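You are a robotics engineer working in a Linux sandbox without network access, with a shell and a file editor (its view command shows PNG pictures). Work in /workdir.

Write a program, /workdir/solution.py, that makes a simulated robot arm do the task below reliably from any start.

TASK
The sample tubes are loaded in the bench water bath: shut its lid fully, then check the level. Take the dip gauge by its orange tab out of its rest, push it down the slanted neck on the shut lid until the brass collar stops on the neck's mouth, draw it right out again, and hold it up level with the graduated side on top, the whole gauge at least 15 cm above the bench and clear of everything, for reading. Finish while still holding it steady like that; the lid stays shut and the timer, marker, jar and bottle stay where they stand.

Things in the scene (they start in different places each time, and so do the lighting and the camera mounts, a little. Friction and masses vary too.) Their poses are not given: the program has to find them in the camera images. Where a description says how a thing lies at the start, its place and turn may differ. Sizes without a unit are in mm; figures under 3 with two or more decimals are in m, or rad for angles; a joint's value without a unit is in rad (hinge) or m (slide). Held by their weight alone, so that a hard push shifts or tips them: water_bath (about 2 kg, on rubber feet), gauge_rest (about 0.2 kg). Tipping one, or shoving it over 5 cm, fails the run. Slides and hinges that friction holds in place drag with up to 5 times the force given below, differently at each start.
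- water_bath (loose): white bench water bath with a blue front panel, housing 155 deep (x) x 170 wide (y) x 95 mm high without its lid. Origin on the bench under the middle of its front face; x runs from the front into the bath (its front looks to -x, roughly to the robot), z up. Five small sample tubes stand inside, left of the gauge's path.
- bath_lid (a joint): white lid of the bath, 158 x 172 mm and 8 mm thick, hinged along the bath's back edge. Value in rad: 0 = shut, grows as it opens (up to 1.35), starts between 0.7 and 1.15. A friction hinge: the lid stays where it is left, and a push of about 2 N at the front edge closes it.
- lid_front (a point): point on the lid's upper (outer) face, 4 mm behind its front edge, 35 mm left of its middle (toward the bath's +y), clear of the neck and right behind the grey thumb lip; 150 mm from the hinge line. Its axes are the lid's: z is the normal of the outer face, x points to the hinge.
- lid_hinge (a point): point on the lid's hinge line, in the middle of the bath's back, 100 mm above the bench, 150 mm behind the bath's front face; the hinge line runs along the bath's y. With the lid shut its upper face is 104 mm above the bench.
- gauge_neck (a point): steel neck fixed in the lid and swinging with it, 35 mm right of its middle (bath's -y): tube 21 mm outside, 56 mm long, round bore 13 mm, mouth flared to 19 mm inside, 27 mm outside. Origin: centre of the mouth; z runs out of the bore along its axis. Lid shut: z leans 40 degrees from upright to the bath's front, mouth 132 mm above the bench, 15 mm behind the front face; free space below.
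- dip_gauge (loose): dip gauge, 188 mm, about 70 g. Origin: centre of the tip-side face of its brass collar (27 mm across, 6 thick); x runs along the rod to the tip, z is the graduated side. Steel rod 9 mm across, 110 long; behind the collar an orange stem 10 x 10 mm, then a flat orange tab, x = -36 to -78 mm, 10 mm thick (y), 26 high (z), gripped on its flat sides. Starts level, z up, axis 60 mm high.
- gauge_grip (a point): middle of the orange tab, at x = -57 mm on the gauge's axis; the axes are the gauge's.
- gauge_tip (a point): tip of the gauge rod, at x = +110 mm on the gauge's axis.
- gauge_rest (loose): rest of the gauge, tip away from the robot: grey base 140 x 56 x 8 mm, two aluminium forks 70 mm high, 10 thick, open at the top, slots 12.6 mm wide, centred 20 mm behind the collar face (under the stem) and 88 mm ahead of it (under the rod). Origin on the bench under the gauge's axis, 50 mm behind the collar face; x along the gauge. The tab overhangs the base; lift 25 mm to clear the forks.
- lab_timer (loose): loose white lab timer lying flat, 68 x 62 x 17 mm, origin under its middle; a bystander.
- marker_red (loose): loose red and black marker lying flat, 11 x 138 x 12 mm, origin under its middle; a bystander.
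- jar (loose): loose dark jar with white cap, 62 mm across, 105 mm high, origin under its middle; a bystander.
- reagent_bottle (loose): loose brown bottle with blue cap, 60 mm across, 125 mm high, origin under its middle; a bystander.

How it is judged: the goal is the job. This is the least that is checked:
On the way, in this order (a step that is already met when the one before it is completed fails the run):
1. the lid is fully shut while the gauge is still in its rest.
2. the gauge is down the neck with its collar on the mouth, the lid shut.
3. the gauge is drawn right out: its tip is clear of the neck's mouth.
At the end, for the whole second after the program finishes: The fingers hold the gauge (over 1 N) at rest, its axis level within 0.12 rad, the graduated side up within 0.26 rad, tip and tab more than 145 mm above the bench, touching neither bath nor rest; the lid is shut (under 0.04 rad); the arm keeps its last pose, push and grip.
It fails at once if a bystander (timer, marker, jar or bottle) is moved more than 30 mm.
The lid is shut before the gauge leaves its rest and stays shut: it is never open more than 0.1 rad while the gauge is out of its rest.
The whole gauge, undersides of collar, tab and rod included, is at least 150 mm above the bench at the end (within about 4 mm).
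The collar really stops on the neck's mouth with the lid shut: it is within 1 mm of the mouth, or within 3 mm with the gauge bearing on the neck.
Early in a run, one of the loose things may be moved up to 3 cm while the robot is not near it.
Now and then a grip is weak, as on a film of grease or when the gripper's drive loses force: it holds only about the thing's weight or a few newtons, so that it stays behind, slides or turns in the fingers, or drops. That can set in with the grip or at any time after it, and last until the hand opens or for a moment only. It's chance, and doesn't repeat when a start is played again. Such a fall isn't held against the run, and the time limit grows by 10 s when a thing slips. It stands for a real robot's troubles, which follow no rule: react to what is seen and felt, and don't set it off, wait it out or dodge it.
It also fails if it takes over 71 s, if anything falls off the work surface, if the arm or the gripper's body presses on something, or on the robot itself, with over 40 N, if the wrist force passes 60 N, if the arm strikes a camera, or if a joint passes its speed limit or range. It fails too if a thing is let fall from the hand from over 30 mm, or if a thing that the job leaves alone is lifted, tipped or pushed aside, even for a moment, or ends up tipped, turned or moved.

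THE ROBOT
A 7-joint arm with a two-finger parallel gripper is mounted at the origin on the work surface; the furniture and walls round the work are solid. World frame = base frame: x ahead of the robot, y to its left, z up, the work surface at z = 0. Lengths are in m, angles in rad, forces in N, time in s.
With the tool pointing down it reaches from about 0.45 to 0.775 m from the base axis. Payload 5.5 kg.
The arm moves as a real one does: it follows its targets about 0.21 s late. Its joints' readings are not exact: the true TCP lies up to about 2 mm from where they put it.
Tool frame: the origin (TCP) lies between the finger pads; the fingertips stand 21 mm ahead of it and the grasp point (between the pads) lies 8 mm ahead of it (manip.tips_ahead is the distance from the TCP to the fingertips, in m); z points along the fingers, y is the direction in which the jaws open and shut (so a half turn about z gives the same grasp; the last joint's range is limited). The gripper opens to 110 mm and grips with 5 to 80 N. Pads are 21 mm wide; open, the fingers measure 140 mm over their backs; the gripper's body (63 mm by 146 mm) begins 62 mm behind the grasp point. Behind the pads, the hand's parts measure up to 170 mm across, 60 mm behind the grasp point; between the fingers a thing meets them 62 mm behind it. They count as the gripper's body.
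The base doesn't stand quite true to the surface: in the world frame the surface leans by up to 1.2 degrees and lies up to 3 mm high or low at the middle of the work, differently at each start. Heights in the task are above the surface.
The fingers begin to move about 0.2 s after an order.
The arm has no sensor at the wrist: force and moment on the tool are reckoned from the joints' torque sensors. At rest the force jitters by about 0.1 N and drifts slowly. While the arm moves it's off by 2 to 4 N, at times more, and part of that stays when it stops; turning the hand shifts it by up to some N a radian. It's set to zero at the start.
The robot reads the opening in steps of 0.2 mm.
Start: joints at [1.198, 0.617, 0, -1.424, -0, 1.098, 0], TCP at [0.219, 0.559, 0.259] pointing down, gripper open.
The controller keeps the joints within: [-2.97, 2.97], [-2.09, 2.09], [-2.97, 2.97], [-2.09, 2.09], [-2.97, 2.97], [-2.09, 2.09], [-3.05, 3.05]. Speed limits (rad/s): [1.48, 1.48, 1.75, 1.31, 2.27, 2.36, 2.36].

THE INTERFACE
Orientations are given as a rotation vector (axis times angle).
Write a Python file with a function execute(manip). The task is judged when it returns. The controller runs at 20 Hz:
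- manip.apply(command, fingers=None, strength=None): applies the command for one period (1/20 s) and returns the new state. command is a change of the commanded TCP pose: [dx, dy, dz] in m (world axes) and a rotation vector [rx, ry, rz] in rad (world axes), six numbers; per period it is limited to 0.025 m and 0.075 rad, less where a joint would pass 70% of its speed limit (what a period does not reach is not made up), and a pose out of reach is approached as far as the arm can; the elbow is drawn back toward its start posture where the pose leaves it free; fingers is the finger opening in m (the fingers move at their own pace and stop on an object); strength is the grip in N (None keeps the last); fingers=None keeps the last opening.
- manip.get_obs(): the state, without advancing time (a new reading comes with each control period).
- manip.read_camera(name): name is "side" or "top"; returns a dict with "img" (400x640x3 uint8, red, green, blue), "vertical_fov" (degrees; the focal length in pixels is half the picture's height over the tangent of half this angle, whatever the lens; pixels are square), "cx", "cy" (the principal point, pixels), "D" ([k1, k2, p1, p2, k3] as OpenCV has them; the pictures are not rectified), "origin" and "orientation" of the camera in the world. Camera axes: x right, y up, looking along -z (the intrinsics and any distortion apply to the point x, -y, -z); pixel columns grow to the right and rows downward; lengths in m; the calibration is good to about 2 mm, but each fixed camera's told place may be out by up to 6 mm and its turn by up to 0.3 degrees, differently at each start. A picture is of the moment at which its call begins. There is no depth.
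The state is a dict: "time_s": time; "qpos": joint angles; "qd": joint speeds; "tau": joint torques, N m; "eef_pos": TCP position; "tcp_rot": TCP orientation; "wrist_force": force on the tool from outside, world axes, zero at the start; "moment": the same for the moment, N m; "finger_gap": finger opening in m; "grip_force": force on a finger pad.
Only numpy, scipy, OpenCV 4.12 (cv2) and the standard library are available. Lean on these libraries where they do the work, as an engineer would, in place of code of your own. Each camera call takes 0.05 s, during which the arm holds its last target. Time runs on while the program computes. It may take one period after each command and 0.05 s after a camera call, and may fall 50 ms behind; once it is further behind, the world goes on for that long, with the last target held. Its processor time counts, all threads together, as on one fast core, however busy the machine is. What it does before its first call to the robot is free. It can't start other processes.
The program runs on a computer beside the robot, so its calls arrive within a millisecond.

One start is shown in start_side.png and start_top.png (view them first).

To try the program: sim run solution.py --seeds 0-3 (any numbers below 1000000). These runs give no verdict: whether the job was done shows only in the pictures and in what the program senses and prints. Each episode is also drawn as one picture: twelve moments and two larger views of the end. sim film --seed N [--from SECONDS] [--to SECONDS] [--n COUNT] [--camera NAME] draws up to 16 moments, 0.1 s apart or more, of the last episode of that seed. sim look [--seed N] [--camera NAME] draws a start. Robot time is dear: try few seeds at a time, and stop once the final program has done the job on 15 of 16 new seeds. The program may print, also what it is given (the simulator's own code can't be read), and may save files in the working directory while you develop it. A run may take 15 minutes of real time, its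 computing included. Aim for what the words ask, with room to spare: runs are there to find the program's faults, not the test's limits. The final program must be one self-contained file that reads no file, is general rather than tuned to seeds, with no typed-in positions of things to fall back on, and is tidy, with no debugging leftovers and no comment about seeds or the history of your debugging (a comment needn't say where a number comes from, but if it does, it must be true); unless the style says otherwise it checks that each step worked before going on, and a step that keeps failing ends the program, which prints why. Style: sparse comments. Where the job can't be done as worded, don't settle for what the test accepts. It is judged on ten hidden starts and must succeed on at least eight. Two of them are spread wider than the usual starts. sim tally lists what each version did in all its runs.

View /workdir/start_side.png

View /workdir/start_top.png

```bash
cd /workdir; ls -la; sim --help; nproc; python3 -c "import numpy,scipy,cv2;print(numpy.__version__,scipy.__version__,cv2.__version__)"
```

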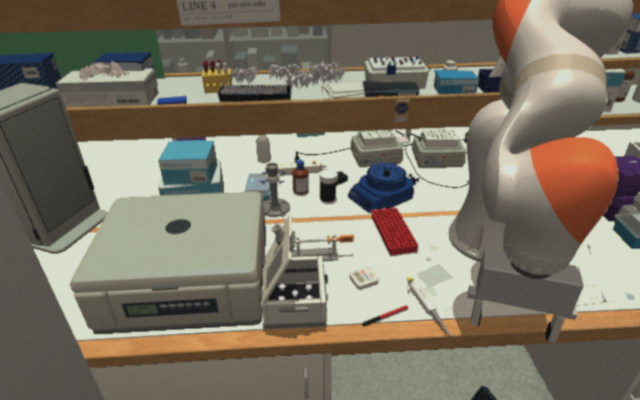

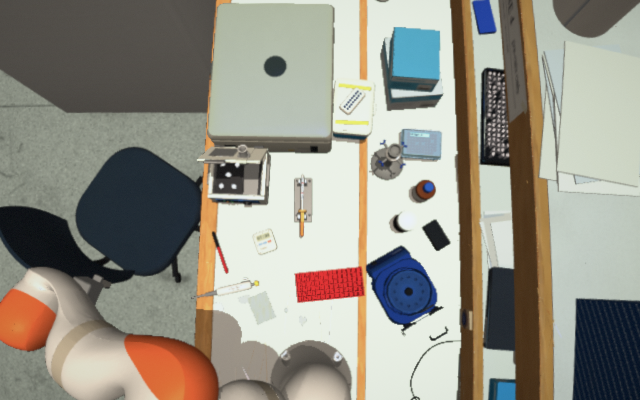

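```text
total 704
drwxr-xr-x  3 agent agent   4096 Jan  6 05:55 .
drwxr-xr-x 23 root  root    4096 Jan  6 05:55 ..
drwxr-xr-x  2 agent agent   4096 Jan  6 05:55 pics
-rw-r--r--  1 agent agent 384282 Jan  1  1970 start_side.png
-rw-r--r--  1 agent agent 321194 Jan  1  1970 start_top.png
usage: sim [-h] {run,look,film,tally} ...

positional arguments:
  {run,look,film,tally}

options:
  -h, --help            show this help message and exit
4
2.3.5 1.16.1 4.12.0
```

```bash
cd /workdir; for c in run look film tally; do sim $c --help; done; ls pics
python3 -c "
import cv2
a=cv2.imread('start_side.png');b=cv2.imread('start_top.png')
A=cv2.resize(a[195:345,245:425],None,fx=5,fy=5,interpolation=cv2.INTER_CUBIC);B=cv2.resize(b[125:275,175:355],None,fx=5,fy=5,interpolation=cv2.INTER_CUBIC)
cv2.imwrite('z.png',cv2.hconcat([A,B]))"
```

View /workdir/z.png

```text
usage: sim run [-h] [--seeds SEEDS] [--film] program

positional arguments:
  program

options:
  -h, --help     show this help message and exit
  --seeds SEEDS
  --film
usage: sim look [-h] [--seed SEED] [--camera CAMERA]

options:
  -h, --help       show this help message and exit
  --seed SEED
  --camera CAMERA
usage: sim film [-h] [--seed SEED] [--from START] [--to STOP] [--n N]
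                [--camera CAMERA]

options:
  -h, --help       show this help message and exit
  --seed SEED
  --from START
  --to STOP
  --n N
  --camera CAMERA
usage: sim tally [-h] [program]

positional arguments:
  program

options:
  -h, --help  show this help message and exit
```

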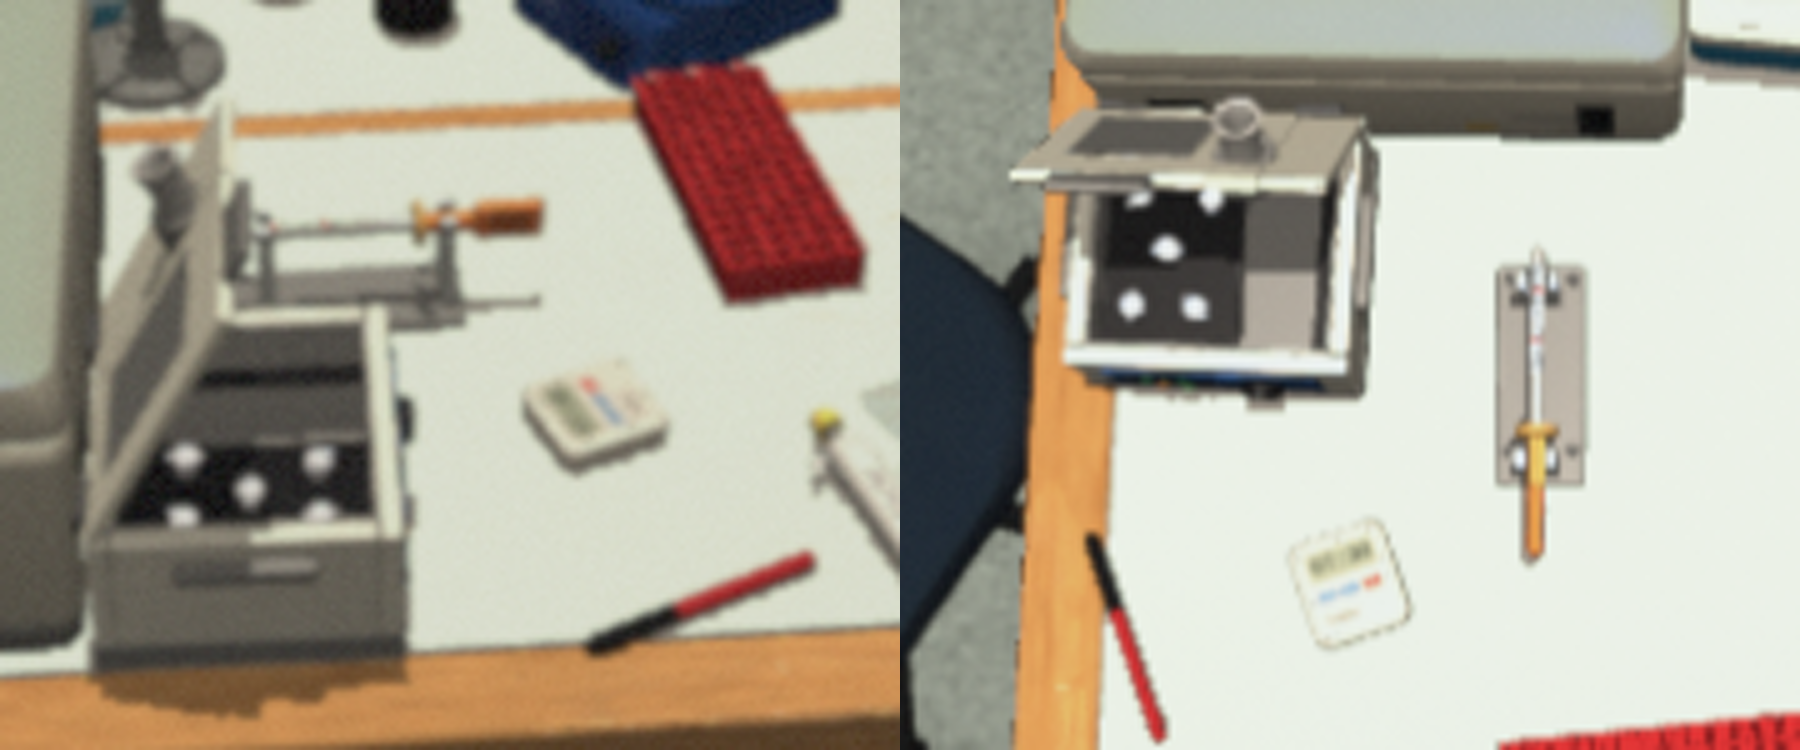

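```bash
cd /workdir; mkdir -p d; cat > cap.py <<'E'
import numpy as np, pickle, time, os
def execute(manip):
    o=manip.get_obs()
    fr=[{n:manip.read_camera(n) for n in('side','top')} for _ in range(3)]
    k=len([f for f in os.listdir('/workdir/d') if f.startswith('cap')])
    pickle.dump((o,fr),open('/workdir/d/cap%d_%d.pkl'%(k,os.getpid()),'wb'))
    print(o, manip.tips_ahead, [a for a in dir(manip) if a[0]!='_'])
    for n in fr[0]: print(n,{k:v for k,v in fr[0][n].items() if k!='img'})
E
time sim run cap.py --seeds 0-7; ls d pics
```

```text
seed 0: ran (1.6 s)
  peaks (forces smoothed over 0.04 s; joint_speed as a share of its limit): {'wrist_N': 0.03, 'joint_speed': 0.0}
  printed:
    {'time_s': 0.0, 'qpos': array([ 1.19799693e+00,  6.17298478e-01,  5.88832990e-06, -1.42439825e+00,
           -5.84207790e-08,  1.09829085e+00,  5.81536601e-06]), 'qd': array([-6.36401044e-04, -4.50906000e-04, -4.72875103e-04, -2.73030422e-04,
            2.93388463e-04,  6.35194511e-04, -4.17536214e-05]), 'tau': array([-3.53876316e-01, -6.05396109e+01, -6.14020174e-01,  2.45345370e+01,
           -6.56346306e-01,  3.16890644e-02,  6.62007763e-02]), 'eef_pos': array([0.21852986, 0.5587841 , 0.25851176]), 'tcp_rot': array([-1.77053111e+00,  2.59355093e+00,  1.42528306e-03]), 'wrist_force': array([0., 0., 0.]), 'moment': array([-0.00195923, -0.0012673 , -0.00294699]), 'grip_force': 0.0, 'finger_gap': 0.110448} 0.021 ['PlanningError', 'apply', 'get_obs', 'read_camera', 'tips_ahead']
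    side {'vertical_fov': 47.792822618791355, 'cx': 314.8736351143357, 'cy': 203.12690451141734, 'D': array([0.02172606, 0.        , 0.        , 0.        , 0.        ]), 'origin': array([0.58556037, 1.06195585, 0.90073866]), 'orientation': array([0.03419849, 1.44769505, 2.71844482])}
    top {'vertical_fov': 45.9562902762747, 'cx': 320.4410750708708, 'cy': 199.03788085201907, 'D': array([-0.11823913,  0.        ,  0.        ,  0.        ,  0.        ]), 'origin': array([ 0.33885275, -0.02232245,  1.4576988 ]), 'orientation': array([ 0.12803359, -0.11371838, -1.56547657])}
seed 1: ran (1.6 s)
  peaks (forces smoothed over 0.04 s; joint_speed as a share of its limit): {'wrist_N': 0.02, 'joint_speed': 0.0}
  printed:
    {'time_s': 0.0, 'qpos': array([ 1.19800065e+00,  6.17301921e-01,  8.19271052e-07, -1.42440209e+00,
            1.11177570e-06,  1.09830084e+00, -1.56202100e-06]), 'qd': array([-5.96493642e-04, -6.33134406e-05,  2.37951388e-04,  8.47785717e-05,
            3.80212113e-04,  7.32602343e-05,  2.04638331e-04]), 'tau': array([-9.85171079e-01, -5.98748165e+01, -8.80433971e-01,  2.48950424e+01,
           -6.30436155e-01,  3.08091929e-04,  6.51128962e-02]), 'eef_pos': array([0.21852841, 0.55877965, 0.25850832]), 'tcp_rot': array([-1.77054689e+00,  2.59355614e+00,  1.40753900e-03]), 'wrist_force': array([0., 0., 0.]), 'moment': array([ 0.00290812, -0.00665365,  0.00196855]), 'grip_force': 0.0, 'finger_gap': 0.110448} 0.021 ['PlanningError', 'apply', 'get_obs', 'read_camera', 'tips_ahead']
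    side {'vertical_fov': 47.792822618791355, 'cx': 314.8736351143357, 'cy': 203.12690451141734, 'D': array([0.02172606, 0.        , 0.        , 0.        , 0.        ]), 'origin': array([0.61787411, 1.07790303, 0.90645847]), 'orientation': array([0.07120588, 1.4421459 , 2.71576659])}
    top {'vertical_fov': 45.9562902762747, 'cx': 320.4410750708708, 'cy': 199.03788085201907, 'D': array([-0.11823913,  0.        ,  0.        ,  0.        ,  0.        ]), 'origin': array([ 0.3621665 , -0.01519693,  1.4531987 ]), 'orientation': array([ 0.08386203, -0.09443238, -1.58769361])}
seed 2: ran (1.6 s)
  peaks (forces smoothed over 0.04 s; joint_speed as a share of its limit): {'wrist_N': 0.03, 'joint_speed': 0.0}
  printed:
    {'time_s': 0.0, 'qpos': array([ 1.19800565e+00,  6.17301903e-01,  3.12764759e-06, -1.42439874e+00,
           -3.03969608e-06,  1.09830379e+00,  1.00503511e-06]), 'qd': array([ 5.55781243e-04,  3.42197571e-04,  1.97527750e-04, -3.35725588e-04,
            2.72189913e-04,  3.38313618e-04,  2.12909208e-05]), 'tau': array([-1.98051860e-01, -6.06667572e+01, -6.12798776e-01,  2.44688601e+01,
           -6.27431400e-01,  5.01629402e-02, -1.15200338e-02]), 'eef_pos': array([0.21852561, 0.55878151, 0.25850952]), 'tcp_rot': array([-1.77055398e+00,  2.59354928e+00,  1.40485267e-03]), 'wrist_force': array([0., 0., 0.]), 'moment': array([ 0.0007324 ,  0.00382098, -0.00208105]), 'grip_force': 0.0, 'finger_gap': 0.110448} 0.021 ['PlanningError', 'apply', 'get_obs', 'read_camera', 'tips_ahead']
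    side {'vertical_fov': 47.792822618791355, 'cx': 314.8736351143357, 'cy': 203.12690451141734, 'D': array([0.02172606, 0.        , 0.        , 0.        , 0.        ]), 'origin': array([0.60470531, 1.05920565, 0.91901428]), 'orientation': array([0.01955114, 1.41275116, 2.72295641])}
    top {'vertical_fov': 45.9562902762747, 'cx': 320.4410750708708, 'cy': 199.03788085201907, 'D': array([-0.11823913,  0.        ,  0.        ,  0.        ,  0.        ]), 'origin': array([ 0.31919266, -0.04482824,  1.47776294]), 'orientation': array([ 0.13585676, -0.10611397, -1.59804292])}
seed 3: ran (1.6 s)
  peaks (forces smoothed over 0.04 s; joint_speed as a share of its limit): {'wrist_N': 0.03, 'joint_speed': 0.0}
  printed:
    {'time_s': 0.0, 'qpos': array([ 1.19800212e+00,  6.17301425e-01, -6.68079645e-07, -1.42439903e+00,
            6.27896489e-06,  1.09829870e+00,  2.05705253e-06]), 'qd': array([ 7.03752771e-06,  2.52873233e-04,  2.05937082e-04, -3.80026531e-05,
           -1.51809792e-04,  4.56227171e-04,  1.29145455e-04]), 'tau': array([ 9.73133945e-01, -6.05777028e+01, -3.72048348e-02,  2.44259462e+01,
           -5.74900378e-01,  8.65816208e-02,  8.00617992e-02]), 'eef_pos': array([0.21852794, 0.55878195, 0.25850971]), 'tcp_rot': array([-1.77053802e+00,  2.59355906e+00,  1.41743384e-03]), 'wrist_force': array([0., 0., 0.]), 'moment': array([-0.00193548, -0.00269067, -0.0041145 ]), 'grip_force': 0.0, 'finger_gap': 0.110448} 0.021 ['PlanningError', 'apply', 'get_obs', 'read_camera', 'tips_ahead']
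    side {'vertical_fov': 47.792822618791355, 'cx': 314.8736351143357, 'cy': 203.12690451141734, 'D': array([0.02172606, 0.        , 0.        , 0.        , 0.        ]), 'origin': array([0.56693561, 1.06419861, 0.90576028]), 'orientation': array([0.0267182 , 1.43652613, 2.76216963])}
    top {'vertical_fov': 45.9562902762747, 'cx': 320.4410750708708, 'cy': 199.03788085201907, 'D': array([-0.11823913,  0.        ,  0.        ,  0.        ,  0.        ]), 'origin': array([ 0.31044016, -0.033208  ,  1.46768508]), 'orientation': array([ 0.1307728 , -0.11602402, -1.58030906])}
seed 4: ran (1.6 s)
  peaks (forces smoothed over 0.04 s; joint_speed as a share of its limit): {'wrist_N': 0.02, 'joint_speed': 0.0}
  printed:
    {'time_s': 0.0, 'qpos': array([ 1.19800147e+00,  6.17302095e-01,  2.14013697e-06, -1.42439620e+00,
            1.82991348e-06,  1.09829852e+00, -5.99635955e-06]), 'qd': array([-2.36081575e-04, -4.17392326e-04, -3.18993173e-04,  1.26968383e-05,
            2.92332212e-04,  1.34045346e-04, -1.66506667e-04]), 'tau': array([-6.47492609e-01, -5.99865479e+01, -8.17672354e-01,  2.48322853e+01,
           -6.92731970e-01,  7.04448690e-02, -2.89784832e-02]), 'eef_pos': array([0.21852829, 0.55878314, 0.25851032]), 'tcp_rot': array([-1.77055138e+00,  2.59354600e+00,  1.41646587e-03]), 'wrist_force': array([0., 0., 0.]), 'moment': array([ 0.00764235, -0.00548905,  0.00820701]), 'grip_force': 0.0, 'finger_gap': 0.110448} 0.021 ['PlanningError', 'apply', 'get_obs', 'read_camera', 'tips_ahead']
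    side {'vertical_fov': 47.792822618791355, 'cx': 314.8736351143357, 'cy': 203.12690451141734, 'D': array([0.02172606, 0.        , 0.        , 0.        , 0.        ]), 'origin': array([0.60253977, 1.08138731, 0.90799978]), 'orientation': array([0.07091482, 1.48506318, 2.75712014])}
    top {'vertical_fov': 45.9562902762747, 'cx': 320.4410750708708, 'cy': 199.03788085201907, 'D': array([-0.11823913,  0.        ,  0.        ,  0.        ,  0.        ]), 'origin': array([ 0.35733841, -0.01346742,  1.45203884]), 'orientation': array([ 0.10594987, -0.12213798, -1.59973065])}
seed 5: ran (1.6 s)
  peaks (forces smoothed over 0.04 s; joint_speed as a share of its limit): {'wrist_N': 0.03, 'joint_speed': 0.0}
  printed:
    {'time_s': 0.0, 'qpos': array([ 1.19800237e+00,  6.17298122e-01,  1.10111398e-06, -1.42440479e+00,
            2.54375831e-06,  1.09829370e+00, -7.08519085e-06]), 'qd': array([-2.79090995e-04, -5.47810754e-04,  1.74517433e-04, -9.98292231e-05,
            2.35836461e-04, -5.80482372e-04, -3.58441937e-04]), 'tau': array([-4.33440942e-01, -6.07963194e+01, -6.79399432e-01,  2.43430107e+01,
           -6.88919721e-01,  3.79046956e-02,  9.54814264e-02]), 'eef_pos': array([0.21852738, 0.55878119, 0.25850964]), 'tcp_rot': array([-1.77055235e+00,  2.59354515e+00,  1.41669299e-03]), 'wrist_force': array([0., 0., 0.]), 'moment': array([-0.00064587,  0.00172878,  0.00277125]), 'grip_force': 0.0, 'finger_gap': 0.110448} 0.021 ['PlanningError', 'apply', 'get_obs', 'read_camera', 'tips_ahead']
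    side {'vertical_fov': 47.792822618791355, 'cx': 314.8736351143357, 'cy': 203.12690451141734, 'D': array([0.02172606, 0.        , 0.        , 0.        , 0.        ]), 'origin': array([0.6141247 , 1.05118119, 0.91272969]), 'orientation': array([0.04576134, 1.39487595, 2.71112835])}
    top {'vertical_fov': 45.9562902762747, 'cx': 320.4410750708708, 'cy': 199.03788085201907, 'D': array([-0.11823913,  0.        ,  0.        ,  0.        ,  0.        ]), 'origin': array([ 0.31528413, -0.04377139,  1.47607102]), 'orientation': array([ 0.13841462, -0.11560405, -1.58800143])}
seed 6: ran (1.6 s)
  peaks (forces smoothed over 0.04 s; joint_speed as a share of its limit): {'wrist_N': 0.02, 'joint_speed': 0.0}
  printed:
    {'time_s': 0.0, 'qpos': array([ 1.19799664e+00,  6.17297488e-01,  9.02204937e-07, -1.42440084e+00,
           -4.32396803e-06,  1.09830321e+00, -6.66383515e-07]), 'qd': array([ 1.14735882e-04, -3.51485155e-04, -1.94018830e-04,  3.08153440e-04,
            5.95806340e-05, -2.12288943e-04,  9.81363101e-05]), 'tau': array([-8.78407595e-01, -6.00544775e+01, -9.01333041e-01,  2.47420228e+01,
           -7.50854623e-01,  3.20712382e-02,  1.49401334e-02]), 'eef_pos': array([0.21853193, 0.55877868, 0.25851142]), 'tcp_rot': array([-1.77054075e+00,  2.59355375e+00,  1.40424463e-03]), 'wrist_force': array([0., 0., 0.]), 'moment': array([0.0033622 , 0.00122354, 0.00155941]), 'grip_force': 0.0, 'finger_gap': 0.110448} 0.021 ['PlanningError', 'apply', 'get_obs', 'read_camera', 'tips_ahead']
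    side {'vertical_fov': 47.792822618791355, 'cx': 314.8736351143357, 'cy': 203.12690451141734, 'D': array([0.02172606, 0.        , 0.        , 0.        , 0.        ]), 'origin': array([0.60112091, 1.06367878, 0.91542902]), 'orientation': array([0.06063786, 1.41867921, 2.74992258])}
    top {'vertical_fov': 45.9562902762747, 'cx': 320.4410750708708, 'cy': 199.03788085201907, 'D': array([-0.11823913,  0.        ,  0.        ,  0.        ,  0.        ]), 'origin': array([ 0.34361933, -0.04226924,  1.48303162]), 'orientation': array([ 0.10898068, -0.09850896, -1.54501869])}
seed 7: ran (1.6 s)
  peaks (forces smoothed over 0.04 s; joint_speed as a share of its limit): {'wrist_N': 0.04, 'joint_speed': 0.0}
  printed:
    {'time_s': 0.0, 'qpos': array([ 1.19799792e+00,  6.17302148e-01,  1.47662113e-07, -1.42440618e+00,
            1.83472526e-06,  1.09829494e+00, -8.64706417e-07]), 'qd': array([ 8.00843236e-05, -2.27133444e-04,  4.87401802e-04, -6.18167202e-04,
            2.57981260e-04,  5.20132181e-04, -2.19984557e-04]), 'tau': array([ 2.25090577e-01, -6.08580943e+01, -5.25376811e-01,  2.44797456e+01,
           -6.52261821e-01, -1.75934069e-02,  7.14882405e-02]), 'eef_pos': array([0.21853002, 0.55877871, 0.25850673]), 'tcp_rot': array([-1.77054065e+00,  2.59355899e+00,  1.40927337e-03]), 'wrist_force': array([0., 0., 0.]), 'moment': array([-0.00410415,  0.00274849,  0.00744583]), 'grip_force': 0.0, 'finger_gap': 0.110448} 0.021 ['PlanningError', 'apply', 'get_obs', 'read_camera', 'tips_ahead']
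    side {'vertical_fov': 47.792822618791355, 'cx': 314.8736351143357, 'cy': 203.12690451141734, 'D': array([0.02172606, 0.        , 0.        , 0.        , 0.        ]), 'origin': array([0.57870824, 1.03844306, 0.89946048]), 'orientation': array([0.04477678, 1.44775684, 2.74994178])}
    top {'vertical_fov': 45.9562902762747, 'cx': 320.4410750708708, 'cy': 199.03788085201907, 'D': array([-0.11823913,  0.        ,  0.        ,  0.        ,  0.        ]), 'origin': array([ 0.32588353, -0.03136077,  1.44671359]), 'orientation': array([ 0.10743914, -0.1232841 , -1.5828289 ])}
8 run
d:
cap0_916.pkl
cap1_912.pkl
cap2_914.pkl
cap3_911.pkl
cap4_948.pkl
cap5_954.pkl
cap6_951.pkl
cap7_957.pkl

pics:

real	0m51.559s
user	0m0.071s
sys	0m0.017s
```

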